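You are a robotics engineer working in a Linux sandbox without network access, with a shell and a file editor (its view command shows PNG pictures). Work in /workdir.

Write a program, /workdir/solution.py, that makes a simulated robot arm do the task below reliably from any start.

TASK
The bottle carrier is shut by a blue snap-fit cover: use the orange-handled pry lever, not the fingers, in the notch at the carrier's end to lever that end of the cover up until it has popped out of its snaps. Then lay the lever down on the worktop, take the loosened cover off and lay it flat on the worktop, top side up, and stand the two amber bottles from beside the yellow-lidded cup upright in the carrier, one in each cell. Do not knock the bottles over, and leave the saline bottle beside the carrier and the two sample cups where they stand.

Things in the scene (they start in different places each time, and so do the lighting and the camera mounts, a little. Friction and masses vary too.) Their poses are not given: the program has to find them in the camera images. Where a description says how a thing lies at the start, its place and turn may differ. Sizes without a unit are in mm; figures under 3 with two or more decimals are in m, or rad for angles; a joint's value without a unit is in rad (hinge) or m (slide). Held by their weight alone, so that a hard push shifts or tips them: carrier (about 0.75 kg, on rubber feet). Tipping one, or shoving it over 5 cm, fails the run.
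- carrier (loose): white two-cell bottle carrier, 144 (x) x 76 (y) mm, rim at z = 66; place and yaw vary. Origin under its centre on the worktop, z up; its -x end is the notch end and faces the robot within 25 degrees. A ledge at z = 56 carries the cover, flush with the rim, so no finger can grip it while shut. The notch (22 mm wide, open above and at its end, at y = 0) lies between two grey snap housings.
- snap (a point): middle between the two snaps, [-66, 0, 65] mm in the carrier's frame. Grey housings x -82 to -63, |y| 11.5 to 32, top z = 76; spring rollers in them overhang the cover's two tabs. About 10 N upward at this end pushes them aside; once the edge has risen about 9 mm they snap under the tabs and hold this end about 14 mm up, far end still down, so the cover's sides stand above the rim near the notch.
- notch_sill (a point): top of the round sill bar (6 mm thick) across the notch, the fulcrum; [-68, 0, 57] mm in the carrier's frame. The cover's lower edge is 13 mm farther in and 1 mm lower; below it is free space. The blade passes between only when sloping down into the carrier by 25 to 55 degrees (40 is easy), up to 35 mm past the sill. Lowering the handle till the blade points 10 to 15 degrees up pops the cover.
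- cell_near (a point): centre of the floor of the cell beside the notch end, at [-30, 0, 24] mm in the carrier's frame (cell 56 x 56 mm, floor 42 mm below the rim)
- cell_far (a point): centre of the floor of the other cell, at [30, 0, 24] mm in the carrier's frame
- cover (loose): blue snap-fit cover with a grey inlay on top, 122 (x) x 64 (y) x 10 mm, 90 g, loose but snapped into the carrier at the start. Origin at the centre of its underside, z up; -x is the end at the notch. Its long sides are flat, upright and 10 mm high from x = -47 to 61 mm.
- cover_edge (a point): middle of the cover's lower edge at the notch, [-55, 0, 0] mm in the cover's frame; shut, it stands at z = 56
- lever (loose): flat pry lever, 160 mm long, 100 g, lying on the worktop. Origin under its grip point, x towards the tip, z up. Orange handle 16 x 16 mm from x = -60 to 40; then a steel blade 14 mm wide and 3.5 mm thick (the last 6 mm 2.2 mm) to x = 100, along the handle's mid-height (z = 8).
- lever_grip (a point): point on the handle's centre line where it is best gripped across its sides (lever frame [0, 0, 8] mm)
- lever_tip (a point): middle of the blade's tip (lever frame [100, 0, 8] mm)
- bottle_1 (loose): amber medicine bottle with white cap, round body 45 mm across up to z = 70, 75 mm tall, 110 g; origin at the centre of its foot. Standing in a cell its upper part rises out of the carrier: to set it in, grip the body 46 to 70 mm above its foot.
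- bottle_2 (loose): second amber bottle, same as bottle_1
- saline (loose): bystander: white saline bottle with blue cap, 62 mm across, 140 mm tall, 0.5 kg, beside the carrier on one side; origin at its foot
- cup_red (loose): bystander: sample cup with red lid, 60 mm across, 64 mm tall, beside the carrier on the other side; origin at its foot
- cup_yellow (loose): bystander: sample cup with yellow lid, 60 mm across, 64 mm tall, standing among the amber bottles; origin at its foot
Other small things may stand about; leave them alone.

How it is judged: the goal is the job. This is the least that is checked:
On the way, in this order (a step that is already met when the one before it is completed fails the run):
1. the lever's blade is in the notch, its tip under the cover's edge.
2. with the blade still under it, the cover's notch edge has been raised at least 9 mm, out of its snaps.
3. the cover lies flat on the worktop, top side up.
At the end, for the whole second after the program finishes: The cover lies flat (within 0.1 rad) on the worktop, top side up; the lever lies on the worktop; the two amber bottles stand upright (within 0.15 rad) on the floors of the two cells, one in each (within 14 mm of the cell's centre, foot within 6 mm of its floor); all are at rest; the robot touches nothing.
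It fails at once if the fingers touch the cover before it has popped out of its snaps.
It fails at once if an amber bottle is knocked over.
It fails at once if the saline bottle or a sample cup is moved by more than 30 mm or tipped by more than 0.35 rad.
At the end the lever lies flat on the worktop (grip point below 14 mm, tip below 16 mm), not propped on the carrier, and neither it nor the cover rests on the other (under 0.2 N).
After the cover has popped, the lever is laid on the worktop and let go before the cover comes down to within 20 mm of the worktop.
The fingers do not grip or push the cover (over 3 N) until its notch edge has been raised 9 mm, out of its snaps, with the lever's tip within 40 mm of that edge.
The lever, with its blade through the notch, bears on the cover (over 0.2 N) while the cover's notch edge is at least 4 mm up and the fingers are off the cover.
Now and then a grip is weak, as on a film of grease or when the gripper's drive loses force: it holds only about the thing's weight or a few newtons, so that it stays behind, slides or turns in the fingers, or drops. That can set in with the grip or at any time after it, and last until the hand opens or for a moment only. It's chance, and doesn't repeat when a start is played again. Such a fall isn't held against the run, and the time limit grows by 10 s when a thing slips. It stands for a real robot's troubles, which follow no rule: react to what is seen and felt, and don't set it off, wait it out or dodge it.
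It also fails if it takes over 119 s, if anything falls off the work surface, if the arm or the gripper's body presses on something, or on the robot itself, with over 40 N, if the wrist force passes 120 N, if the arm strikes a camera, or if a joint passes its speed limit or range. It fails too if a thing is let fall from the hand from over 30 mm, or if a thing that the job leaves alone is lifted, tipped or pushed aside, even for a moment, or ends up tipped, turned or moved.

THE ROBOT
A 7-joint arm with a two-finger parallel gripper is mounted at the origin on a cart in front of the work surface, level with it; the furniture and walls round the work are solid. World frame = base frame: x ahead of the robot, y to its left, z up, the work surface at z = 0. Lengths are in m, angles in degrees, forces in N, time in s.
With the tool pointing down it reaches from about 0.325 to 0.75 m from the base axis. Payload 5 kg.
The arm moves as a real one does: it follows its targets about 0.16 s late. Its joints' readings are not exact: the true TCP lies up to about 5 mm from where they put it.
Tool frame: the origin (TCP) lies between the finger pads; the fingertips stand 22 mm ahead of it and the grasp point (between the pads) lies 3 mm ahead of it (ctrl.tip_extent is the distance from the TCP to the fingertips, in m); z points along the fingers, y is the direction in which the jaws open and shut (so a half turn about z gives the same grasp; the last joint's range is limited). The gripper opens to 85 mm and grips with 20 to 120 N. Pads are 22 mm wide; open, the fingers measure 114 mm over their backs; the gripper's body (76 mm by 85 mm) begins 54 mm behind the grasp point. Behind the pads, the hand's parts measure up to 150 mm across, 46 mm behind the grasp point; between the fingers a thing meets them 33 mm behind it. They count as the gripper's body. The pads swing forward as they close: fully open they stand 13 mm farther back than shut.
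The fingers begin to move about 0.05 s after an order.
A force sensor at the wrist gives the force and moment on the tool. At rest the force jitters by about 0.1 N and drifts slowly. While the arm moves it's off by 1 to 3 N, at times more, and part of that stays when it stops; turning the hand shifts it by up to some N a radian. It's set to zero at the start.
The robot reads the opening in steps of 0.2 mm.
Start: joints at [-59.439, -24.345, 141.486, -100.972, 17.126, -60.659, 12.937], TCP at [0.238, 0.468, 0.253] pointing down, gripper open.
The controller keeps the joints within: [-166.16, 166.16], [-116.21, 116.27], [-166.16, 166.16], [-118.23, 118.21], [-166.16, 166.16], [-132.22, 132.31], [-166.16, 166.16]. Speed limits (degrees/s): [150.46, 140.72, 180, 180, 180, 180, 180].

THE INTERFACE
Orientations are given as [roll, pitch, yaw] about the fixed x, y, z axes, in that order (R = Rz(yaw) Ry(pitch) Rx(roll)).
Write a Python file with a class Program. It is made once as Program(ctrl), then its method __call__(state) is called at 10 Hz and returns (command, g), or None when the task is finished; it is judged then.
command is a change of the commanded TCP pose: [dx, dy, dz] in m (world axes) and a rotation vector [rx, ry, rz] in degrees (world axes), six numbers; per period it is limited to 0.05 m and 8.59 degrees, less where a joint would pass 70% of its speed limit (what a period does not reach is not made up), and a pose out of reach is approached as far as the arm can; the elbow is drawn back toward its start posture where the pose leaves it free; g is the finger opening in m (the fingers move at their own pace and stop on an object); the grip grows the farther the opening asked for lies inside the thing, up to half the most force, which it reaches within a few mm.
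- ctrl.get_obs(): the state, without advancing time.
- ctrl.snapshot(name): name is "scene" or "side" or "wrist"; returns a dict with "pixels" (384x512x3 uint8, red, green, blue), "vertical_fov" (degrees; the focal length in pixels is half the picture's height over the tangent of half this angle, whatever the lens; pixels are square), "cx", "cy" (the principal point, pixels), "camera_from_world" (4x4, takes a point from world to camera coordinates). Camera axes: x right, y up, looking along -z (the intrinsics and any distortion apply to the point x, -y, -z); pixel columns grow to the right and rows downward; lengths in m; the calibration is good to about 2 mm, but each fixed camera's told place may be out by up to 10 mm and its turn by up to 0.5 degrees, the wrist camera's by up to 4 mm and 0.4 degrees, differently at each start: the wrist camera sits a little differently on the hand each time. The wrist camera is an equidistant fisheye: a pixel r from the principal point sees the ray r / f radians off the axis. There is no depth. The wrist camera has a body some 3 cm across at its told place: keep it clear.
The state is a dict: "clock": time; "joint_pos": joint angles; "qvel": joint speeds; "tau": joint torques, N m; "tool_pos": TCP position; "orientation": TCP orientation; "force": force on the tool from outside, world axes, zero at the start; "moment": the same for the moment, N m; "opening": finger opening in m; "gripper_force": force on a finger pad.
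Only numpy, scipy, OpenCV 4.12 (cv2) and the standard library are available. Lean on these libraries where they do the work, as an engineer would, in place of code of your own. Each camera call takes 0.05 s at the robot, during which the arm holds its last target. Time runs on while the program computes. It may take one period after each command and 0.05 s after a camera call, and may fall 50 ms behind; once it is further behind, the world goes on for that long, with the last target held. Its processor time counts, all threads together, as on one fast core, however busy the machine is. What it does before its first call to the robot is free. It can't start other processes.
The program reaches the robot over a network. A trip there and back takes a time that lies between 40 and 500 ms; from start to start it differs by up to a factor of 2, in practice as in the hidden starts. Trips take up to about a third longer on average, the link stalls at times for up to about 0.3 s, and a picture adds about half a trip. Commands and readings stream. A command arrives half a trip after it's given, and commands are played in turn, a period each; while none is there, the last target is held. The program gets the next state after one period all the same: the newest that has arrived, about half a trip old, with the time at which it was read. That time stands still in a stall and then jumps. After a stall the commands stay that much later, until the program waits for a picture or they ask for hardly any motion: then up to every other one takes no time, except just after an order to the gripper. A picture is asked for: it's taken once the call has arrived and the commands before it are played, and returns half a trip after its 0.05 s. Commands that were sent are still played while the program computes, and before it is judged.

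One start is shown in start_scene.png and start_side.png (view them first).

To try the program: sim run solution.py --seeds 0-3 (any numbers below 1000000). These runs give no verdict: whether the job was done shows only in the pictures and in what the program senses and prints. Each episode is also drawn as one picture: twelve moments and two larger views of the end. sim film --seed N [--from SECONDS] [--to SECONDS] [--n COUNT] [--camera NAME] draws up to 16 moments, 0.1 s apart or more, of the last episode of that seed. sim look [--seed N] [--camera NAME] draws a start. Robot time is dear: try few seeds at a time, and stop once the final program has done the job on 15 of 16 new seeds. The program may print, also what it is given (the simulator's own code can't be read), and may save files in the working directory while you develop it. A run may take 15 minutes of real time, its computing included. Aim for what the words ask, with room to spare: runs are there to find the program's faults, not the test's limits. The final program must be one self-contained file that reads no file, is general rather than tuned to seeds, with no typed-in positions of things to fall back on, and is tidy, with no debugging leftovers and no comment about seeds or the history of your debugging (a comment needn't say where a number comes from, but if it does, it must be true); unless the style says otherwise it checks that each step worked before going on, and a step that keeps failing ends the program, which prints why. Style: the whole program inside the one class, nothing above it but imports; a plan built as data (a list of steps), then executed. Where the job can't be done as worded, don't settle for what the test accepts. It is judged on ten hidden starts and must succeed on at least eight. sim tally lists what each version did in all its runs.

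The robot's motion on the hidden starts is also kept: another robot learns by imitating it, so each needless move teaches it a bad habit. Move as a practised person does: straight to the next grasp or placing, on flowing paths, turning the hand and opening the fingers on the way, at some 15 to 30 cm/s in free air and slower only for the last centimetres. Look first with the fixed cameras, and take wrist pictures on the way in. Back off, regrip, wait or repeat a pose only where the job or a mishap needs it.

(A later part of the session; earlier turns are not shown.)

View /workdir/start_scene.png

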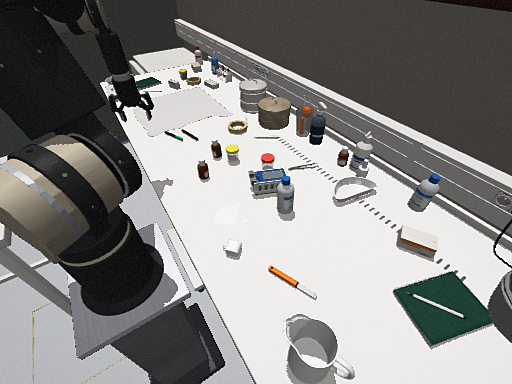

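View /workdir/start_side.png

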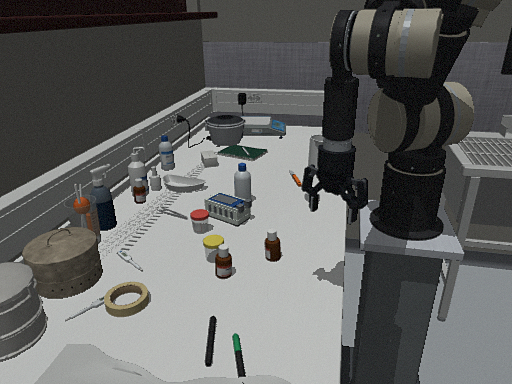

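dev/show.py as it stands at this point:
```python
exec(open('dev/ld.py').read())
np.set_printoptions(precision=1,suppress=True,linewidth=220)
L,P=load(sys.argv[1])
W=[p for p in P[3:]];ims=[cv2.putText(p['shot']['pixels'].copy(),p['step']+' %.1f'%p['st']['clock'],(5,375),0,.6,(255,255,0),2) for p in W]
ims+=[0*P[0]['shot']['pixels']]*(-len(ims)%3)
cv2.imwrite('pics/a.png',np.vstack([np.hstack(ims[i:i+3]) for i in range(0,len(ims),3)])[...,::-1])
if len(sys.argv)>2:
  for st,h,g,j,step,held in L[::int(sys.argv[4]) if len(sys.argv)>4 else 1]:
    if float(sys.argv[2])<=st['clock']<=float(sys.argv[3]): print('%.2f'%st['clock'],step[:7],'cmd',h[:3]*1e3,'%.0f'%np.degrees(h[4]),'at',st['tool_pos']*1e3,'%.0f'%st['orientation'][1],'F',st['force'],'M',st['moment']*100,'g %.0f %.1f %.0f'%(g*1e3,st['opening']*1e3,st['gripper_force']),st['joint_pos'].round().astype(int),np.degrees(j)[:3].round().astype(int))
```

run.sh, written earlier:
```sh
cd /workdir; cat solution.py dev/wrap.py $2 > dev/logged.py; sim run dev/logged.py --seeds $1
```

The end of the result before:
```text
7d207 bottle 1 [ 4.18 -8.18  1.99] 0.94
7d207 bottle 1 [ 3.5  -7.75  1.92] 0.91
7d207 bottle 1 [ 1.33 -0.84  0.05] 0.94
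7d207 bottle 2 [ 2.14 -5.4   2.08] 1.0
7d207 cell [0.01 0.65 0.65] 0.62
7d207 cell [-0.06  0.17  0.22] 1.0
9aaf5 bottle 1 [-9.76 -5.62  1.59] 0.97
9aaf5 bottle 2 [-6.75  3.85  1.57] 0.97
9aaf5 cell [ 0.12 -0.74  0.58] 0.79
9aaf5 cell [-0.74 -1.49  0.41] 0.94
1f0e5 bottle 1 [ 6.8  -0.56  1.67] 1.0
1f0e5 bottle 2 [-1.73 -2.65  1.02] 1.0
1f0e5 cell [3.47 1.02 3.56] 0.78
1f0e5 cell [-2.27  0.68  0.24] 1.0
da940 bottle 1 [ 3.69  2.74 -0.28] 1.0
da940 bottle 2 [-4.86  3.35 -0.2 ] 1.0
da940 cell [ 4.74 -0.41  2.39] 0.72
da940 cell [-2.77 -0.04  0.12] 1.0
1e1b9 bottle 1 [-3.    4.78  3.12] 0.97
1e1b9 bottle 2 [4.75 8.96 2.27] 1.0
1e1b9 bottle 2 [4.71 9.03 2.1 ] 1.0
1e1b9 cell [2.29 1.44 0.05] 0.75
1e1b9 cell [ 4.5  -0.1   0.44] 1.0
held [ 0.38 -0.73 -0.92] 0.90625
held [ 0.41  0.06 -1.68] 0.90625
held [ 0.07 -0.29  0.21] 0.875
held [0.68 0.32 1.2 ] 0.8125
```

```bash
cd /workdir && rm dev/verbose; bash dev/run.sh 12-17 | grep -v "^      [0-9.]* [a-z]"
```

```text
seed 12: ran (49.42 s, 0.17 s of it while the program computed)
  peaks (forces smoothed over 0.04 s; joint_speed as a share of its limit): {'wrist_N': 29.06, 'joint_speed': 0.5}
  printed:
    log ff26f
          fit [-1.7  0.2 -4.6] [-0.  -0.4 -0. ] [1.  0.6] z 143.7
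          fit [-1.7  0.2 -4.7] [-0.  -0.8 -0.1] [1.  0.6] z 33.6
          fit [-1.6 -0.3  0.9] [0. 0. 0.] [1.   0.44] z 26.5
    Done.
seed 13: ran (45.21 s, 0.18 s of it while the program computed)
  peaks (forces smoothed over 0.04 s; joint_speed as a share of its limit): {'wrist_N': 29.1, 'joint_speed': 0.49}
  printed:
    log cae9f
          fit [-2.6  0.  -5.6] [ 0.  -0.7 -0.1] [1.  0.6] z 142.1
          fit [-2.5  0.1 -5. ] [ 0.  -1.1 -0. ] [1.   0.65] z 32.0
          fit [ 0.6 -2.1 -0.2] [0. 0. 0.] [1.  0.5] z 25.9
    Done.
seed 14: ran (55.0 s, 0.26 s of it while the program computed)
  peaks (forces smoothed over 0.04 s; joint_speed as a share of its limit): {'wrist_N': 22.69, 'joint_speed': 0.5}
  printed:
    log def77
          fit [-1.8  0.1 -5.9] [ 0.  -1.5  0.2] [1.   0.65] z 32.1
          WEAK 31.1 bottle 1 4.443405483907554 0.042525
    31.5 s, set bottle 1: bottle 1 has slipped out of the fingers
          fit [0. 0. 0.] [0. 0. 0.] [0. 0.] z 26.4
          fit [-0.1 -0.2 -1.8] [-0.  0. -0.] [0.44 1.  ] z 91.4
          fit [-0.1 -0.2  5.2] [-0.  0. -0.] [0.44 1.  ] z 91.4
          fit [-0.1 -0.2 12.2] [-0.  0. -0.] [0.44 0.94] z 91.4
          fit [-0.3 -0.2 18.9] [-0.  0. -0.] [0.56 0.94] z 91.0
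          fit [ 0.1 -0.3 -1. ] [ 0.  0. -0.] [0.75 0.44] z 94.4
          fit [ 0.1 -0.3  5.9] [ 0.  0. -0.] [0.75 0.44] z 94.3
          fit [ 0.1 -0.3 12.9] [ 0.  0. -0.] [0.69 0.44] z 94.3
          fit [ 0.1 -0.3 19.8] [ 0.  0. -0.] [0.69 0.56] z 94.2
          fit [ 0.3  1.4 -0.5] [0. 0. 0.] [1.   0.56] z 25.9
    Done.
seed 15: ran (49.38 s, 0.24 s of it while the program computed)
  peaks (forces smoothed over 0.04 s; joint_speed as a share of its limit): {'wrist_N': 44.74, 'joint_speed': 0.48}
  printed:
    log 81c52
    13.2 s, insert blade: the hand met something
          fit [-2.8  0.6 -9.8] [-0.  -0.9 -0.1] [1.  0.5] z 139.8
          fit [-2.4  0.5 -9.3] [-0.  -1.3 -0.2] [1.   0.55] z 31.2
          fit [ 1.  -0.1 -1.5] [-0.  0.  0.] [0.69 1.  ] z 90.6
    Done.
seed 16: ran (52.79 s, 0.27 s of it while the program computed)
  peaks (forces smoothed over 0.04 s; joint_speed as a share of its limit): {'wrist_N': 40.37, 'joint_speed': 0.5}
  printed:
    log d1327
          fit [-0.1 -0.2 -2.2] [0. 0. 0.] [0.56 1.  ] z 89.3
          fit [-0.1 -0.2  4.8] [0. 0. 0.] [0.56 1.  ] z 89.3
          fit [-0.2 -0.2 11.8] [0. 0. 0.] [0.56 1.  ] z 89.2
          fit [-0.2 -0.1 18.9] [0. 0. 0.] [0.62 1.  ] z 89.4
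          fit [ 0.2 -0.2 -1.4] [ 0.  0. -0.] [0.69 1.  ] z 90.9
          fit [ 0.2 -0.2  5.5] [ 0.  0. -0.] [0.69 1.  ] z 90.9
          fit [ 0.2 -0.2 12.5] [ 0.  0. -0.] [0.69 1.  ] z 90.9
          fit [ 0.2 -0.2 19.5] [ 0.  0. -0.] [0.69 1.  ] z 90.9
          fit [0.2 1.4 0.2] [0. 0. 0.] [1.   0.31] z 26.4
    Done.
seed 17: ran (50.68 s, 0.18 s of it while the program computed)
  peaks (forces smoothed over 0.04 s; joint_speed as a share of its limit): {'wrist_N': 40.49, 'joint_speed': 0.53}
  printed:
    log f7e23
          fit [ 0.2 -0.2 -1.3] [-0.  0. -0.] [0.62 0.81] z 91.6
          fit [ 0.1 -0.2  5.6] [-0.  0. -0.] [0.62 0.81] z 91.5
          fit [ 0.1 -0.2 12.6] [-0.  0. -0.] [0.62 0.81] z 91.5
          fit [ 0.1 -0.2 19.6] [-0.  0. -0.] [0.62 0.81] z 91.5
          fit [ 1.6 -0.5  0.9] [-0.  0.  0.] [0.62 0.75] z 93.2
          fit [ 1.2 -0.4  7. ] [-0.  0.  0.] [0.56 0.69] z 92.3
          fit [ 1.5 -0.5 14.7] [-0.  0.  0.] [0.62 0.75] z 93.0
          fit [ 1.7 -0.5 22.1] [-0.  0.  0.] [0.5  0.75] z 93.4
          fit [ 0.4 -0.4  2.1] [0. 0. 0.] [1.   0.38] z 28.4
    Done.
seed 12 drawn, picture: /workdir/pics/film_28_12.png
seed 13 drawn, picture: /workdir/pics/film_28_13.png
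seed 14 drawn, picture: /workdir/pics/film_28_14.png
seed 15 drawn, picture: /workdir/pics/film_28_15.png
seed 16 drawn, picture: /workdir/pics/film_28_16.png
seed 17 drawn, picture: /workdir/pics/film_28_17.png
6 run
```

```bash
cd /workdir && python3 dev/show.py def77 29.5 35 | cut -c1-175; python3 dev/show.py 81c52 10 21 | cut -c1-200
```

View /workdir/pics/a.png

```text
29.53 take bo cmd [620.4 283.5  98.9] 0 at [613.2 292.7 134.1] 0 F [-0.1 -0.1  0. ] M [-0.3  0.6 -0.2] g 66 75.1 0 [ -8  54  72 -81 -51 -81  54] [-8 54 72]
29.60 take bo cmd [620.8 283.   88.7] 0 at [613.4 292.8 133.8] -0 F [-0.1 -0.   0.5] M [-0.6  0.6 -0.3] g 66 68.0 0 [ -8  54  72 -81 -51 -81  54] [-8 54 72]
29.73 take bo cmd [620.8 283.   80. ] 0 at [615.6 291.8 130.2] -0 F [-0.2  1.   0.4] M [ 1.3 -2.3  1. ] g 66 66.1 0 [ -8  54  72 -81 -51 -81  54] [-8 54 72]
29.82 take bo cmd [620.8 283.   73.5] 0 at [617.3 289.6 122.3] -0 F [ 0.7  0.9 -0.3] M [-0.7 -1.  -0.6] g 66 66.1 0 [ -8  55  71 -81 -52 -80  54] [-8 55 71]
29.95 take bo cmd [620.8 283.   70.2] 0 at [618.4 286.7 107.7] 0 F [-0.6 -0.2  0.2] M [ 0.1 -1.1 -0.5] g 66 66.1 0 [ -8  56  71 -81 -53 -79  54] [-8 56 71]
30.03 take bo cmd [620.8 283.   69.1] 0 at [619.  284.8  97.8] 0 F [ 0.4  0.1 -0.9] M [ 0.  -1.3 -0.1] g 66 66.1 0 [ -8  57  70 -82 -53 -78  54] [-8 57 70]
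30.14 take bo cmd [620.8 283.   69.1] 0 at [619.6 283.2  86.8] 0 F [ 0.   0.9 -0.5] M [-1.6 -1.7 -0.4] g 66 66.1 0 [ -8  58  69 -82 -54 -77  54] [-8 58 69]
30.24 take bo cmd [620.8 283.   69.1] 0 at [619.9 283.4  79.2] 0 F [-0.8  0.7 -1. ] M [-2.5 -1.7 -0.1] g 66 66.1 0 [ -8  58  69 -82 -54 -77  54] [-8 58 69]
30.34 take bo cmd [620.8 283.   69.1] 0 at [619.8 284.   73.8] 0 F [-0.4  1.  -0.4] M [-0.3 -1.4 -0.9] g 37 66.1 0 [ -8  59  68 -82 -55 -76  54] [-8 59 68]
30.43 take bo cmd [620.8 283.   69.1] 0 at [619.8 284.4  71.1] 0 F [-0.4  0.2  0.1] M [ 1.2 -0.3 -0.6] g 37 66.1 0 [ -8  59  68 -82 -55 -76  54] [-8 59 68]
30.55 take bo cmd [620.8 283.   69.1] 0 at [620.2 284.3  69.8] 0 F [ 0.   0.1 -0.3] M [-1.2  1.  -0.4] g 37 66.1 0 [ -8  59  68 -82 -55 -76  54] [-8 59 68]
30.63 take bo cmd [620.8 283.   69.1] 0 at [620.4 284.   69.3] -0 F [ 0.3 -0.1  0.3] M [ 0.1 -1.  -0.6] g 37 66.1 0 [ -8  59  68 -82 -55 -75  54] [-8 59 68]
30.75 take bo cmd [620.8 283.   69.1] 0 at [620.2 283.9  68.9] -0 F [ 0.2  0.2 -0.6] M [-1.5 -0.  -0. ] g 37 54.2 0 [ -8  59  68 -82 -55 -75  54] [-8 59 68]
30.84 set bot cmd [620.2 283.9  75.4] -0 at [620.6 283.9  69.3] -0 F [-0.1 -1.9 24.9] M [-46.3   7.4   2.5] g 37 41.8 58 [ -7  59  67 -82 -55 -75  54] [-8 59 68]
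30.95 set bot cmd [621.2 281.3  84.6] -0 at [620.7 284.1  69.5] -0 F [ 0.3 -0.   5.7] M [-3.9 -2.3 -1.2] g 37 41.6 61 [ -7  59  67 -82 -55 -75  54] [-7 59 67]
31.01 set bot cmd [624.1 273.1  95.4] -0 at [620.7 284.1  69.4] -0 F [-0.1  0.6  5.1] M [14.4  5.4  1. ] g 37 41.6 60 [ -7  59  67 -82 -54 -75  54] [-7 59 67]
31.14 set bot cmd [630.  256.3 105. ] -0 at [620.3 284.1  69.1] -0 F [0.2 0.2 0.8] M [ 3.4  3.1 -0.3] g 37 42.5 4 [ -7  59  67 -82 -54 -75  54] [-7 59 67]
31.24 set bot cmd [637.6 233.3 111.7] -0 at [619.9 284.3  69.6] 0 F [-0.2  0.7 -0.5] M [ 0.5  0.6 -0.4] g 37 42.8 1 [ -7  58  67 -82 -54 -75  54] [-7 58 67]
31.33 set bot cmd [645.5 206.9 116.7] -0 at [619.4 283.7  73.1] 0 F [-0.3  0.4 -0.9] M [-3.1  0.2  0.3] g 37 42.5 2 [ -7  58  67 -82 -54 -75  54] [-7 58 67]
31.45 set bot cmd [652.3 179.9 121. ] -0 at [620.4 281.7  83.6] 0 F [-0.7  0.3  2.1] M [ 5.6  2.5 -0.9] g 37 39.1 3 [ -8  57  67 -82 -53 -76  53] [-8 57 67]
31.52 take bo cmd [652.3 179.9 127.6] -0 at [622.7 277.3  91.4] 0 F [-1.8  1.3  1. ] M [ 4.3  2.4 -0.9] g 61 36.9 0 [ -8  57  68 -82 -52 -77  52] [-8 57 68]
31.65 take bo cmd [651.8 180.6 137.1] -0 at [631.  257.  105.7] -0 F [-1.5  1.3  0.5] M [ 3.4  1.  -0.4] g 61 36.9 0 [-10  55  68 -81 -52 -77  50] [-10  55  68]
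31.73 take bo cmd [649.2 184.7 148.6] -0 at [637.8 238.3 112.3] -0 F [0.7 1.5 0.1] M [ 1.3  0.5 -0.7] g 85 36.9 0 [-12  55  68 -81 -51 -78  48] [-12  55  68]
31.84 take bo cmd [642.8 194.7 159.3] -0 at [646.5 210.5 118.5] -0 F [ 0.4  3.4 -1.7] M [-1.4 -1.6 -0.7] g 85 36.9 0 [-15  54  69 -81 -51 -78  45] [-15  54  69]
31.93 take bo cmd [632.5 210.8 167.1] -0 at [652.  188.3 122.5] -0 F [ 0.6 -1.7 -0.7] M [-11.   -3.4  -0.3] g 85 46.7 0 [-17  54  69 -82 -50 -78  43] [-17  54  69]
32.05 take bo cmd [620.6 229.4 172.6] -0 at [653.2 177.2 128.7] -0 F [-0.  -0.9 -1.7] M [-9.7 -3.6  0.3] g 85 60.8 0 [-18  53  69 -81 -50 -79  42] [-18  53  69]
32.15 take bo cmd [609.7 246.5 176.5] -0 at [651.2 180.9 136.8] 0 F [ 0.8  0.  -1. ] M [-2.3 -2.2  0.1] g 85 72.7 0 [-18  53  70 -81 -49 -80  42] [-18  53  70]
32.21 take bo cmd [601.6 259.  179.5] -0 at [649.3 185.  142.7] 0 F [ 1.8 -0.1 -1.3] M [-3.8 -2.8 -0. ] g 85 80.4 0 [-17  52  70 -81 -49 -80  42] [-17  52  70]
32.35 take bo cmd [596.6 266.9 181.3] -0 at [642.1 198.4 158.2] -0 F [0.7 0.5 0.4] M [-3.4 -3.8 -1. ] g 85 85.0 0 [-17  50  71 -81 -48 -81  43] [-17  50  71]
32.44 take bo cmd [594.4 270.4 182.1] -0 at [633.8 211.2 166.4] -0 F [-0.8  2.7 -0.2] M [-3.8 -0.9  0.4] g 85 85.0 0 [-16  49  71 -82 -47 -81  44] [-16  49  71]
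32.54 take bo cmd [593.7 271.5 182.4] 0 at [623.  227.9 173.1] -0 F [-1.1  1.2  0.2] M [-0.4  0.5 -0.9] g 85 85.0 0 [-15  48  72 -83 -46 -81  46] [-15  48  72]
32.62 take bo cmd [593.7 271.5 182.4] 0 at [613.9 241.9 177.3] -0 F [-1.5 -1.2  0.1] M [ 2.7 -0.4  0.6] g 85 85.0 0 [-14  48  72 -84 -46 -81  48] [-12  47  73]
33.17 take bo cmd [593.7 271.5 182.4] 0 at [594.1 271.1 181.7] 0 F [ 0.2  0.  -0.7] M [-0.6 -0.  -0.2] g 85 85.0 0 [-12  47  73 -85 -45 -81  51] [-12  47  73]
33.26 take bo cmd [596.8 272.2 173.7] 0 at [594.  271.1 181.7] 0 F [ 0.2  0.3 -0.6] M [-0.4 -1.3 -1.6] g 75 85.0 0 [-12  47  73 -85 -45 -81  51] [-12  47  73]
33.43 take bo cmd [600.4 273.5 162.9] 0 at [593.7 271.3 181.8] 0 F [-0.4  0.1 -0.9] M [-1.6 -1.1  0.3] g 75 85.0 0 [-12  47  73 -85 -45 -81  52] [-12  47  73]
33.53 take bo cmd [604.3 275.  151.4] 0 at [593.3 271.9 182. ] 0 F [-0.6 -0.2 -0.5] M [-2.1 -1.6 -0.1] g 75 85.0 0 [-12  47  73 -85 -45 -81  52] [-12  47  73]
33.62 take bo cmd [607.2 276.  142.4] 0 at [593.5 272.4 182.3] 0 F [-0.1 -0.1 -0.4] M [-0.2  1.5 -1.5] g 75 82.6 0 [-12  47  73 -85 -45 -81  52] [-12  47  73]
33.73 take bo cmd [608.5 276.5 138.4] 0 at [595.7 271.8 180.6] -0 F [-0.4  0.5  0.7] M [-0.7 -0.6  1. ] g 75 75.1 0 [-12  47  74 -85 -45 -81  51] [-12  47  74]
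33.83 take bo cmd [608.8 276.7 137.2] 0 at [598.6 271.7 173.4] -0 F [-0.7 -0.7  0.6] M [-1.8  0.1  0.9] g 75 75.1 0 [-12  48  74 -85 -47 -81  50] [-12  48  74]
33.92 take bo cmd [608.8 276.7 137.2] 0 at [601.2 273.4 162.7] -0 F [-0.  -1.3 -0.5] M [-1.9 -1.   0.1] g 75 75.1 0 [-12  49  74 -85 -48 -81  48] [-11  53  73]
34.33 take bo cmd [608.8 276.7 137.2] 0 at [607.7 277.4 137.9] 0 F [-0.   0.6 -0.6] M [ 0.1 -0.3 -0.2] g 75 75.1 0 [-11  53  73 -84 -50 -80  44] [-11  53  73]
34.50 take bo cmd [608.8 276.7 137.2] 0 at [609.3 277.2 139.9] -0 F [0.3 0.2 0.1] M [ 0.6 -0.1 -1.3] g 75 75.1 0 [-11  52  73 -84 -50 -80  43] [-11  53  73]
34.59 take bo cmd [608.8 276.7 137.2] 0 at [609.2 277.1 139.6] -0 F [0.5 0.1 0.2] M [-1.5 -0.4 -0.9] g 75 75.1 0 [-11  52  73 -84 -50 -80  43] [-11  53  73]
34.73 take bo cmd [608.8 276.7 137.2] 0 at [609.1 276.9 138.6] -0 F [ 0.3 -0.6 -0.2] M [-1.2 -0.9 -0.4] g 75 75.1 0 [-11  52  73 -84 -50 -80  43] [-11  53  73]
34.83 take bo cmd [608.8 276.7 137.2] 0 at [609.1 276.8 137.9] -0 F [ 0.3  0.3 -0.6] M [-0.4 -0.1 -1.7] g 75 75.1 0 [-11  52  73 -84 -50 -80  43] [-11  53  73]
34.93 take bo cmd [608.8 276.7 137.2] 0 at [608.8 277.  137.5] -0 F [ 0.3  0.1 -0.1] M [-0.   0.8  0.7] g 75 75.1 0 [-11  52  73 -84 -50 -80  43] [-11  53  73]
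10.04 insert  cmd [520.2  65.8 153.1] 36 at [526.5 -58.5 123.4] 24 F [ 2.3 -0.2 -0.8] M [-37.3  -1.2  -4.3] g 8 14.1 59 [ -60   40   67 -107  -15  -55  102] [-60  40  67]
10.13 insert  cmd [515.5  85.1 156.8] 38 at [528.7 -41.2 128.3] 25 F [-0.5 -2.9  0.2] M [-41.5  -5.6  -1.3] g 8 14.1 59 [ -59   42   70 -104  -16  -60   98] [-59  42  70]
10.25 insert  cmd [510.8 102.5 159.2] 39 at [530.1 -18.6 134.8] 28 F [-1.9 -1.7  2. ] M [-41.6 -11.   -0.9] g 8 14.1 59 [ -58   46   73 -100  -17  -66   94] [-58  46  73]
10.34 insert  cmd [506.5 117.4 160.1] 41 at [529.8  -0.5 139.6] 29 F [-2.  -0.5 -1.5] M [-39.8 -16.4  -1.9] g 8 14.1 59 [-56  49  75 -97 -18 -72  91] [-56  49  75]
10.45 insert  cmd [503.1 128.6 160. ] 42 at [528.1  21.2 144.9] 32 F [ 0.3 -2.5  0.2] M [-41.2 -21.7  -2.4] g 8 14.1 59 [-54  52  78 -93 -19 -78  87] [-54  52  78]
10.54 insert  cmd [500.8 136.  159.5] 42 at [525.6  39.7 149.2] 33 F [-1.1 -0.5 -0.1] M [-41.4 -28.8  -1.3] g 8 14.1 59 [-51  54  79 -90 -20 -84  84] [-51  54  79]
10.63 insert  cmd [499.8 139.5 159.2] 43 at [522.3  58.1 153.2] 35 F [-0.6  2.3 -1.5] M [-38.8 -32.4  -1.6] g 8 14.1 59 [-48  57  81 -86 -21 -89  82] [-48  57  81]
10.75 insert  cmd [499.4 140.6 159.1] 43 at [517.3  81.1 157.4] 37 F [ 0.  -0.6 -0.7] M [-34.6 -40.8  -2.9] g 8 14.1 59 [-43  60  82 -81 -23 -96  78] [-43  60  82]
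10.85 insert  cmd [499.4 140.6 159.1] 43 at [512.6  99.3 159.7] 39 F [ 0.6  0.6 -0.2] M [-30.2 -45.6  -3.3] g 8 14.1 59 [ -39   62   83  -78  -24 -101   76] [-30  68  86]
11.43 insert  cmd [499.4 140.6 159.1] 43 at [500.3 139.1 160.3] 43 F [ 0.5 -1.  -1.2] M [-22.9 -55.3  -1.1] g 8 14.1 59 [ -29   67   84  -68  -27 -112   69] [-30  68  86]
11.54 insert  cmd [499.4 140.6 159.1] 43 at [500.5 138.4 160.3] 43 F [ 0.1 -0.2 -0.7] M [-21.5 -55.6  -1.6] g 8 14.1 59 [ -29   67   84  -68  -27 -112   69] [-30  68  86]
11.62 insert  cmd [497.1 141.1 159.3] 43 at [500.4 138.6 159.9] 43 F [ 0.3 -0.5 -0.5] M [-21.5 -57.4  -3.5] g 8 14.1 59 [ -29   67   84  -68  -27 -112   69] [-29  67  84]
11.73 insert  cmd [492.1 144.9 158.3] 45 at [500.  138.9 159.1] 43 F [ 0.2 -1.  -0.8] M [-22.2 -56.4  -2.2] g 8 14.1 59 [ -29   67   84  -68  -27 -112   69] [-29  67  84]
11.81 insert  cmd [485.9 149.6 156.8] 46 at [499.6 139.4 158.8] 43 F [ 0.2 -0.9 -1. ] M [-22.1 -57.7  -3.7] g 8 14.1 59 [ -29   67   84  -68  -27 -112   69] [-29  67  84]
11.93 insert  cmd [479.6 154.2 154.7] 47 at [498.8 140.4 158.6] 43 F [-0.1 -0.8 -1.1] M [-22.4 -57.3  -1.3] g 8 14.1 59 [ -29   67   83  -68  -27 -112   69] [-29  67  83]
12.03 insert  cmd [474.7 157.4 152.1] 48 at [497.6 142.1 158.8] 43 F [-1.  -0.3 -0.3] M [-23.7 -58.1  -0.1] g 8 14.1 59 [ -29   67   83  -68  -26 -112   69] [-29  67  83]
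12.12 insert  cmd [471.  159.3 148.8] 48 at [494.1 145.  158.6] 44 F [-0.  -1.3 -1.1] M [-21.5 -58.3  -0.7] g 8 14.1 59 [ -28   67   83  -68  -26 -113   69] [-28  67  83]
12.23 insert  cmd [468.  160.6 145.3] 49 at [488.  149.7 156.8] 45 F [ 0.6 -0.7 -0.2] M [-21.7 -59.3  -0.1] g 8 14.1 59 [ -28   68   83  -68  -25 -113   69] [-28  68  83]
12.31 insert  cmd [465.4 161.5 141.7] 49 at [483.4 153.3 154.8] 46 F [-1.3 -0.9  0.3] M [-21.8 -59.8  -1.1] g 8 14.1 59 [ -28   68   83  -68  -24 -113   69] [-28  68  83]
12.43 insert  cmd [463.8 162.2 138.3] 49 at [475.9 157.9 151.1] 48 F [-0.2 -0.3 -0.4] M [-22.8 -61.3  -1.1] g 8 14.1 59 [ -28   69   82  -68  -23 -113   70] [-28  69  82]
12.54 insert  cmd [463.6 162.2 135.2] 49 at [471.2 160.9 147.8] 49 F [ 0.  -1.1 -0.8] M [-24.  -62.9  -1.1] g 8 14.1 59 [ -28   69   82  -69  -23 -112   70] [-28  69  82]
12.62 insert  cmd [465.  161.7 132.4] 49 at [468.5 162.5 145.6] 49 F [-0.5 -0.5 -0.8] M [-22.7 -62.8  -4.1] g 8 14.1 59 [ -28   69   82  -69  -23 -112   70] [-28  69  82]
12.73 insert  cmd [467.3 160.9 129.8] 49 at [465.9 163.4 142.5] 49 F [ 0.9  0.1 -0.6] M [-23.4 -61.9  -1.6] g 8 14.1 59 [ -28   69   82  -70  -23 -111   70] [-28  69  82]
12.84 insert  cmd [469.9 159.9 127.2] 49 at [464.2 163.5 139.3] 49 F [-0.2 -0.6 -1.6] M [-22.8 -62.7  -2.4] g 8 14.1 59 [ -28   69   81  -71  -23 -110   70] [-28  69  81]
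12.92 insert  cmd [472.5 158.9 124.7] 49 at [463.6 163.6 137.4] 49 F [-0.3 -0.3 -1.1] M [-20.9 -61.9  -3.1] g 8 14.1 59 [ -28   69   81  -71  -23 -110   70] [-28  69  81]
13.03 insert  cmd [475.1 157.9 122.1] 49 at [464.  162.8 133.6] 49 F [-0.4 -0.4  3.8] M [ -9.7 -20.9   0.6] g 8 14.1 59 [ -28   69   81  -71  -23 -110   69] [-28  69  81]
13.13 insert  cmd [477.7 156.9 119.6] 49 at [466.1 162.7 130.3] 49 F [ 2.3 -1.4  5.2] M [-27.4 -69.6  -1. ] g 8 14.1 59 [ -28   70   81  -70  -23 -110   69] [-28  70  81]
13.22 insert  cmd [474.1 158.2 124.4] 49 at [467.7 162.4 127.8] 49 F [ 1.1 -0.8 10.8] M [-2.9  6.1 -1.2] g 8 14.1 60 [ -27   70   81  -70  -24 -110   69] [-27  70  81]
13.34 insert  cmd [471.5 159.1 131.7] 48 at [470.6 161.8 124.5] 49 F [ 3.1 -2.7  7. ] M [-23.8 -58.5  -2.4] g 8 14.1 60 [ -27   71   81  -69  -24 -111   68] [-27  71  81]
13.43 insert  cmd [472.3 158.1 140.9] 48 at [472.7 161.  122.5] 49 F [ 3.6 -1.8  7.7] M [-22.9 -56.5  -0.2] g 8 14.1 60 [ -27   71   80  -68  -25 -111   68] [-27  71  80]
13.54 insert  cmd [477.4 154.9 150.2] 47 at [474.8 160.5 120. ] 49 F [ 4.  -2.8  4.8] M [-51.2 -83.   10.1] g 8 14.1 60 [ -26   71   80  -67  -25 -112   68] [-26  71  80]
13.63 insert  cmd [485.4 150.8 156.8] 46 at [473.4 160.9 120.2] 49 F [ 4.2 -2.4  3.6] M [ -45.  -104.6    3.1] g 8 14.1 60 [ -26   71   80  -67  -25 -112   68] [-26  71  80]
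13.72 insert  cmd [492.6 148.1 160.7] 45 at [470.8 162.  124.3] 49 F [ 0.5  0.2 -2.7] M [-22.3 -62.7  -4.1] g 8 14.1 59 [ -27   71   80  -68  -24 -111   68] [-27  71  80]
13.83 insert  cmd [497.8 147.5 161.4] 43 at [471.  160.6 133.5] 49 F [-1.7  0.2 -3.5] M [-17.1 -51.1  -1.7] g 8 14.1 59 [ -27   70   80  -68  -24 -111   68] [-27  70  80]
13.94 insert  cmd [500.1 147.7 161.2] 43 at [475.7 157.4 144.9] 47 F [-0.3  1.1 -1. ] M [-24.4 -59.7   0.6] g 8 14.1 59 [ -27   68   81  -68  -23 -112   69] [-27  68  81]
14.04 insert  cmd [501.  148.1 160.6] 43 at [482.5 154.  153.7] 46 F [-0.8  1.1 -1. ] M [-20.5 -57.5  -2.2] g 8 14.1 59 [ -27   67   81  -68  -23 -112   69] [-27  67  81]
14.13 insert  cmd [501.  148.1 160.6] 43 at [488.9 150.9 158.1] 45 F [ 0.4  0.2 -1.8] M [-22.5 -57.5  -0.7] g 8 14.1 59 [ -27   67   81  -67  -24 -112   68] [-27  66  82]
14.58 insert  cmd [501.  148.1 160.6] 43 at [499.3 150.6 159. ] 43 F [-0.  -0.2 -0.8] M [-20.  -57.2  -0.6] g 8 14.1 59 [ -27   66   82  -66  -26 -113   68] [-27  66  82]
14.69 insert  cmd [495.6 151.6 158.2] 44 at [499.6 150.5 159. ] 43 F [ 0.1 -0.2 -0.7] M [-21.5 -57.2  -0. ] g 8 14.1 59 [ -27   66   82  -66  -26 -113   68] [-27  66  82]
14.79 insert  cmd [490.  153.2 157. ] 45 at [499.7 150.4 159.2] 43 F [ 0.1 -0.6 -1. ] M [-20.6 -57.   -1.4] g 8 14.1 59 [ -27   66   82  -66  -26 -113   68] [-27  66  82]
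14.89 insert  cmd [483.6 155.2 155.1] 47 at [499.9 150.4 159.4] 43 F [ 0.  -0.5 -0.7] M [-21.2 -55.6  -1. ] g 8 14.1 59 [ -27   66   82  -66  -26 -113   68] [-27  66  82]
15.00 insert  cmd [477.9 157.  152.3] 48 at [499.7 150.2 159.6] 43 F [ 0.7 -0.6 -0.8] M [-22.4 -58.3  -1.1] g 8 14.1 59 [ -27   66   82  -66  -26 -113   68] [-27  66  82]
15.10 insert  cmd [473.9 158.4 149.1] 48 at [497.3 151.3 160.1] 44 F [ 1.3 -0.8 -0.1] M [-21.3 -55.7  -2.3] g 8 14.1 59 [ -27   66   82  -66  -25 -113   68] [-27  66  82]
15.19 insert  cmd [470.8 159.5 145.5] 49 at [493.6 152.8 159.4] 45 F [ 1.1  0.5 -1. ] M [-21.2 -58.6  -2.6] g 8 14.1 59 [ -27   67   82  -66  -25 -113   68] [-27  67  82]
15.28 insert  cmd [468.2 160.5 141.9] 49 at [488.6 154.2 157.3] 46 F [-0.1 -0.1 -0.3] M [-22.1 -59.   -1.7] g 8 14.1 59 [ -27   67   82  -66  -24 -113   68] [-27  67  82]
15.37 insert  cmd [466.5 161.1 138.5] 49 at [482.4 155.2 154.1] 47 F [ 0.2 -0.3 -0.1] M [-23.9 -60.9  -0. ] g 8 14.1 59 [ -27   68   81  -67  -23 -113   69] [-27  68  81]
15.50 insert  cmd [466.3 161.2 135.4] 49 at [475.8 157.3 149.5] 48 F [-0.5 -0.2 -0.6] M [-23.2 -61.9  -0.6] g 8 14.1 59 [ -27   69   81  -68  -23 -112   69] [-27  69  81]
15.60 insert  cmd [467.7 160.7 132.6] 49 at [472.5 158.5 146.7] 48 F [-0.  -0.4 -0.4] M [-22.9 -60.7  -2.5] g 8 14.1 59 [ -27   69   81  -68  -23 -112   69] [-27  69  81]
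15.70 insert  cmd [470.  159.8 130. ] 49 at [470.1 159.4 144. ] 48 F [ 0.2 -0.5 -1.7] M [-23.8 -61.2  -1.7] g 8 14.1 59 [ -28   69   81  -69  -22 -111   69] [-28  69  81]
15.79 insert  cmd [472.6 158.8 127.4] 49 at [468.5 160.  141.5] 48 F [-0.4  0.  -0.9] M [-23.7 -61.   -2.1] g 8 14.1 59 [ -28   69   81  -70  -22 -111   69] [-28  69  81]
15.89 insert  cmd [475.2 157.8 124.9] 49 at [467.7 160.3 138.8] 48 F [-0.   0.7 -0.4] M [-23.  -60.9  -1.7] g 8 14.1 59 [ -28   69   81  -70  -23 -110   69] [-28  69  81]
15.99 insert  cmd [477.8 156.8 122.3] 49 at [468.1 159.5 135.4] 48 F [-1.4 -1.9  0.4] M [-23.4 -62.3  -0.6] g 8 14.1 59 [ -28   69   80  -70  -23 -110   69] [-28  69  80]
16.08 insert  cmd [480.4 155.8 119.8] 49 at [469.8 159.4 132.2] 48 F [-0.6  0.7 -0.8] M [-23.  -64.   -1.6] g 8 14.1 59 [ -28   69   80  -69  -23 -110   69] [-28  69  80]
16.20 insert  cmd [482.7 154.9 117.5] 49 at [472.1 158.8 128.8] 48 F [-0.1 -0.2 -1.5] M [-23.2 -61.1  -0.7] g 8 14.1 59 [ -27   70   80  -69  -24 -111   68] [-27  70  80]
16.30 insert  cmd [484.5 154.3 115.8] 49 at [474.5 158.2 126.2] 48 F [-0.1  0.6 -1.7] M [-23.5 -62.1  -1.5] g 8 14.1 59 [ -27   70   80  -68  -24 -111   68] [-27  70  80]
16.38 insert  cmd [485.3 153.9 115. ] 49 at [476.7 157.4 124.2] 48 F [ 0.1  0.1 -1. ] M [-23.8 -63.    0. ] g 8 14.1 59 [ -27   71   80  -67  -25 -111   68] [-27  71  80]
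16.48 insert  cmd [485.6 153.8 114.7] 49 at [479.4 156.3 121.8] 48 F [-0.3 -0.3 -0.9] M [-22.3 -60.5  -1.3] g 8 14.1 59 [ -26   71   80  -66  -25 -112   67] [-26  71  80]
16.60 pry cmd [484.6 154.2 113.9] 47 at [482.1 155.2 119.1] 48 F [-0.4 -1.2 -1.2] M [-24.5 -62.5  -2.9] g 8 14.1 59 [ -26   72   80  -65  -26 -112   67] [-26  72  80]
16.69 pry cmd [483.  154.8 112.8] 46 at [483.7 154.6 117.2] 48 F [-0.1 -0.3 -0.3] M [-24.6 -64.1  -0.3] g 8 14.1 59 [ -26   72   80  -65  -26 -113   67] [-26  72  80]
16.79 pry cmd [480.9 155.6 111.2] 43 at [484.8 154.2 115.9] 48 F [ 0.3 -0.4 -1.1] M [-24.2 -64.9  -1. ] g 8 14.1 59 [ -26   72   80  -64  -26 -113   67] [-26  72  80]
16.90 pry cmd [478.6 156.5 109.3] 41 at [485.2 154.  115. ] 48 F [ 0.2 -1.4 -0.9] M [-26.1 -61.4  -0.5] g 8 14.1 59 [ -26   72   80  -64  -26 -113   67] [-26  72  80]
17.00 pry cmd [476.3 157.4 107.3] 38 at [484.1 155.8 113.1] 48 F [ 2.2 -2.1  3. ] M [-40.2 -72.3   2.7] g 8 14.1 60 [ -26   72   80  -65  -27 -112   67] [-26  72  80]
17.10 pry cmd [474.  158.3 105. ] 35 at [482.6 156.4 112. ] 46 F [ 2.5 -0.5  4. ] M [-21.  -58.8  -1.7] g 8 14.1 60 [ -27   71   80  -68  -27 -110   67] [-27  71  80]
17.19 pry cmd [471.7 159.2 102.5] 32 at [481.6 156.6 111.4] 44 F [ 0.6 -0.4  1. ] M [-17.2 -60.9  -6.5] g 8 14.1 59 [ -27   69   79  -71  -27 -107   67] [-27  69  79]
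17.29 pry cmd [469.5 160.   99.8] 29 at [479.9 156.7 110.4] 42 F [-1.1 -0.6 -1.3] M [-21.2 -56.   -2.6] g 8 14.1 59 [ -28   67   79  -75  -27 -103   68] [-28  67  79]
17.40 pry cmd [467.3 160.8  96.9] 26 at [478.  157.1 108.9] 39 F [-1.1 -1.1 -0.6] M [-18.5 -53.9  -2.8] g 8 14.1 59 [-29  65  78 -79 -27 -99  69] [-29  65  78]
17.50 pry cmd [465.3 161.6  93.9] 22 at [475.9 157.8 106.9] 36 F [ 0.1 -1.8 -1.7] M [-17.9 -49.2  -1. ] g 8 14.1 59 [-30  63  78 -83 -28 -96  69] [-30  63  78]
17.59 pry cmd [463.5 162.3  90.9] 19 at [473.8 158.6 104.6] 33 F [ 0.5 -1.3 -0.5] M [-16.9 -47.   -0.7] g 8 14.1 59 [-30  61  78 -87 -28 -92  70] [-30  61  78]
17.70 pry cmd [462.1 162.9  88.3] 16 at [471.3 159.5 101.7] 30 F [ 0.4  0.2 -0.6] M [-16.4 -41.7  -2.1] g 8 14.1 59 [-31  58  77 -92 -29 -87  71] [-31  58  77]
17.80 pry cmd [461.1 163.2  86.3] 14 at [469.2 160.2  98.9] 27 F [ 0.4 -0.3 -1.2] M [-13.4 -39.2  -1. ] g 8 14.1 59 [-31  55  77 -96 -30 -83  73] [-31  55  77]
17.88 pry cmd [460.4 163.5  84.8] 13 at [467.7 160.7  96.7] 24 F [-1.2  0.3 -0.8] M [ -7.6 -33.9  -1.6] g 8 14.1 59 [-31  54  77 -99 -30 -80  74] [-31  54  77]
17.98 pry cmd [459.9 163.7  83.5] 12 at [466. 161.  94.] 21 F [-0.9  0.2  0.5] M [ -5.5 -27.4  -1.7] g 8 14.1 59 [ -31   51   77 -103  -31  -76   76] [-31  51  77]
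18.09 pry cmd [459.4 163.9  82.3] 10 at [464.5 160.5  91.6] 18 F [-1.3  0.6 -3.7] M [ 8.2 -9.6 -1.4] g 8 14.1 59 [ -31   48   76 -108  -33  -71   78] [-31  48  76]
18.20 pry cmd [459.  164.1  81.1] 9 at [463.5 160.6  89.7] 15 F [-0.2 -0.4 -6. ] M [  2.9 -14.6  -0.9] g 8 14.1 59 [ -31   46   76 -111  -34  -68   80] [-31  46  76]
18.28 pry cmd [458.5 164.2  79.9] 8 at [462.6 161.   88. ] 14 F [ 0.9 -0.5 -5.7] M [-10.9 -26.8  -2.8] g 8 14.1 59 [ -31   45   75 -112  -35  -66   81] [-31  45  75]
18.40 pry cmd [458.1 164.4  78.7] 7 at [461.6 161.6  85.8] 12 F [ 1.8 -2.1 -3. ] M [-22.3 -34.9  -1.8] g 8 14.1 59 [ -30   44   75 -114  -36  -64   82] [-30  44  75]
18.50 pry cmd [457.8 164.5  77.4] 6 at [460.8 162.1  84. ] 11 F [ 2.6 -1.4  0.5] M [-27.1 -50.4  -4. ] g 8 14.1 59 [ -30   43   74 -116  -36  -62   83] [-30  43  74]
18.60 pry cmd [457.4 164.7  76.2] 4 at [460.2 162.3  82.2] 10 F [-0.2 -0.   3.3] M [ -4.3 -21.7   0.1] g 8 14.1 60 [ -29   42   72 -117  -37  -59   83] [-29  42  72]
18.69 pry cmd [457.1 164.8  74.9] 3 at [459.9 162.2  80.6] 9 F [-0.4  1.3  6.1] M [34.2 -5.2  2. ] g 8 14.1 60 [ -27   40   69 -117  -36  -57   83] [-27  40  69]
18.78 pry cmd [456.8 164.9  73.7] 2 at [459.6 162.   79.6] 7 F [-1.7  1.6  4.9] M [27.9  0.7  4.2] g 8 14.1 60 [ -24   39   66 -118  -36  -55   82] [-24  39  66]
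18.88 pry cmd [456.5 165.   72.4] 1 at [459.5 162.   79.2] 6 F [-2.1  1.   1. ] M [10.8  6.3 -0.5] g 8 14.1 59 [ -21   37   61 -118  -35  -52   81] [-21  37  61]
19.00 pry cmd [456.2 165.1  71.1] -1 at [459.2 162.4  78.5] 5 F [-0.5 -1.5 -1.2] M [-4.5  0.1 -3.6] g 8 14.1 59 [ -17   35   56 -118  -34  -49   80] [-17  35  56]
19.10 pry cmd [456.  165.2  69.8] -2 at [458.9 162.9  77.3] 3 F [-0.4 -0.9 -2.2] M [-2.9  8.1 -3.6] g 8 14.1 59 [ -13   34   51 -118  -33  -46   79] [-13  34  51]
19.19 pry cmd [455.8 165.3  68.5] -3 at [458.7 163.4  76.2] 2 F [-0.2 -0.6 -0.2] M [-0.4 -5.2 -1.3] g 8 14.1 59 [ -10   33   47 -118  -33  -44   78] [-10  33  47]
19.28 pry cmd [455.6 165.3  67.3] -4 at [458.5 163.7  74.9] 1 F [-0.5 -0.4 -0.6] M [ 0.5 -5.1 -1.7] g 8 14.1 59 [  -7   33   43 -118  -32  -42   78] [-7 33 43]
19.40 pry cmd [455.5 165.4  66.5] -5 at [458.4 164.   73.5] -0 F [ 0.5  0.  -0.1] M [-0.1 -2.  -0. ] g 8 14.1 59 [  -3   33   38 -118  -32  -40   77] [-3 33 38]
19.49 pry cmd [455.4 165.4  66. ] -5 at [458.2 164.2  72.4] -1 F [ 1.3 -0.4 -0.9] M [ 1.3 -0.1 -0.9] g 8 14.1 59 [   0   32   35 -118  -32  -38   77] [ 0 32 35]
19.60 pry cmd [455.4 165.4  65.9] -5 at [458.1 164.5  71.1] -3 F [ 0.1 -0.  -1.1] M [ 3.6  3.2 -1.5] g 8 14.1 59 [   4   32   30 -118  -31  -36   77] [ 4 32 30]
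19.70 pry cmd [455.4 165.4  65.9] -5 at [458.  164.9  70.3] -4 F [-0.2  0.  -0.9] M [ 3.   7.1 -2. ] g 8 14.1 59 [   8   32   26 -118  -31  -34   78] [13 33 21]
20.13 pry cmd [455.4 165.4  65.9] -5 at [457.  165.6  67.2] -6 F [-0.4  0.4  0.9] M [11.1 10.4  1.4] g 8 14.1 59 [  13   33   20 -118  -31  -31   78] [13 33 21]
20.23 pry cmd [455.4 165.4  65.9] -5 at [457.2 165.   67.1] -6 F [-0.6  0.2  1.4] M [12.   8.3  2.8] g 8 14.1 59 [  13   33   20 -118  -31  -31   78] [13 33 21]
20.32 pry cmd [455.4 165.4  65.9] -5 at [457.3 164.6  67.1] -6 F [-0.5  0.9  1.8] M [13.2  8.6  1.7] g 8 14.1 59 [  13   33   20 -118  -31  -31   78] [13 33 21]
20.43 lay lev cmd [454.1 165.8  67.4] -5 at [457.3 164.6  67. ] -6 F [-0.  -0.3  1.6] M [-3.3 -5.1 -1.2] g 8 14.1 59 [  13   33   20 -118  -31  -31   78] [13 33 20]
20.52 lay lev cmd [449.2 167.7  67.9] -4 at [457.1 164.8  67. ] -6 F [ 0.2 -0.5  2. ] M [-5.5 -4.3 -4.2] g 8 14.1 59 [  13   33   20 -118  -31  -31   78] [13 33 20]
20.63 lay lev cmd [442.8 170.2  68.5] -3 at [456.8 165.2  66.9] -6 F [ 0.1 -1.   2.4] M [-3.8 -7.1 -3.1] g 8 14.1 59 [  13   33   20 -118  -31  -31   78] [13 33 20]
20.73 lay lev cmd [435.6 173.   69.3] -2 at [456.2 165.6  66.7] -6 F [-0.  -0.8  2.4] M [ -3.7 -16.6  -2.9] g 8 14.1 60 [  13   33   20 -118  -31  -31   78] [13 33 20]
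20.82 lay lev cmd [428.8 175.6  70.8] -1 at [453.4 166.7  66.3] -5 F [ 1.  -0.3  2.6] M [ -6.7 -15.   -2.4] g 8 14.1 60 [  13   33   20 -118  -30  -31   78] [13 33 20]
20.93 lay lev cmd [423.  177.6  75.4] 0 at [449.  168.9  66.5] -4 F [ 0.4 -0.6  0.6] M [ 2.1 -6.2 -2.5] g 8 14.1 59 [  13   33   21 -118  -29  -32   77] [13 33 21]
```

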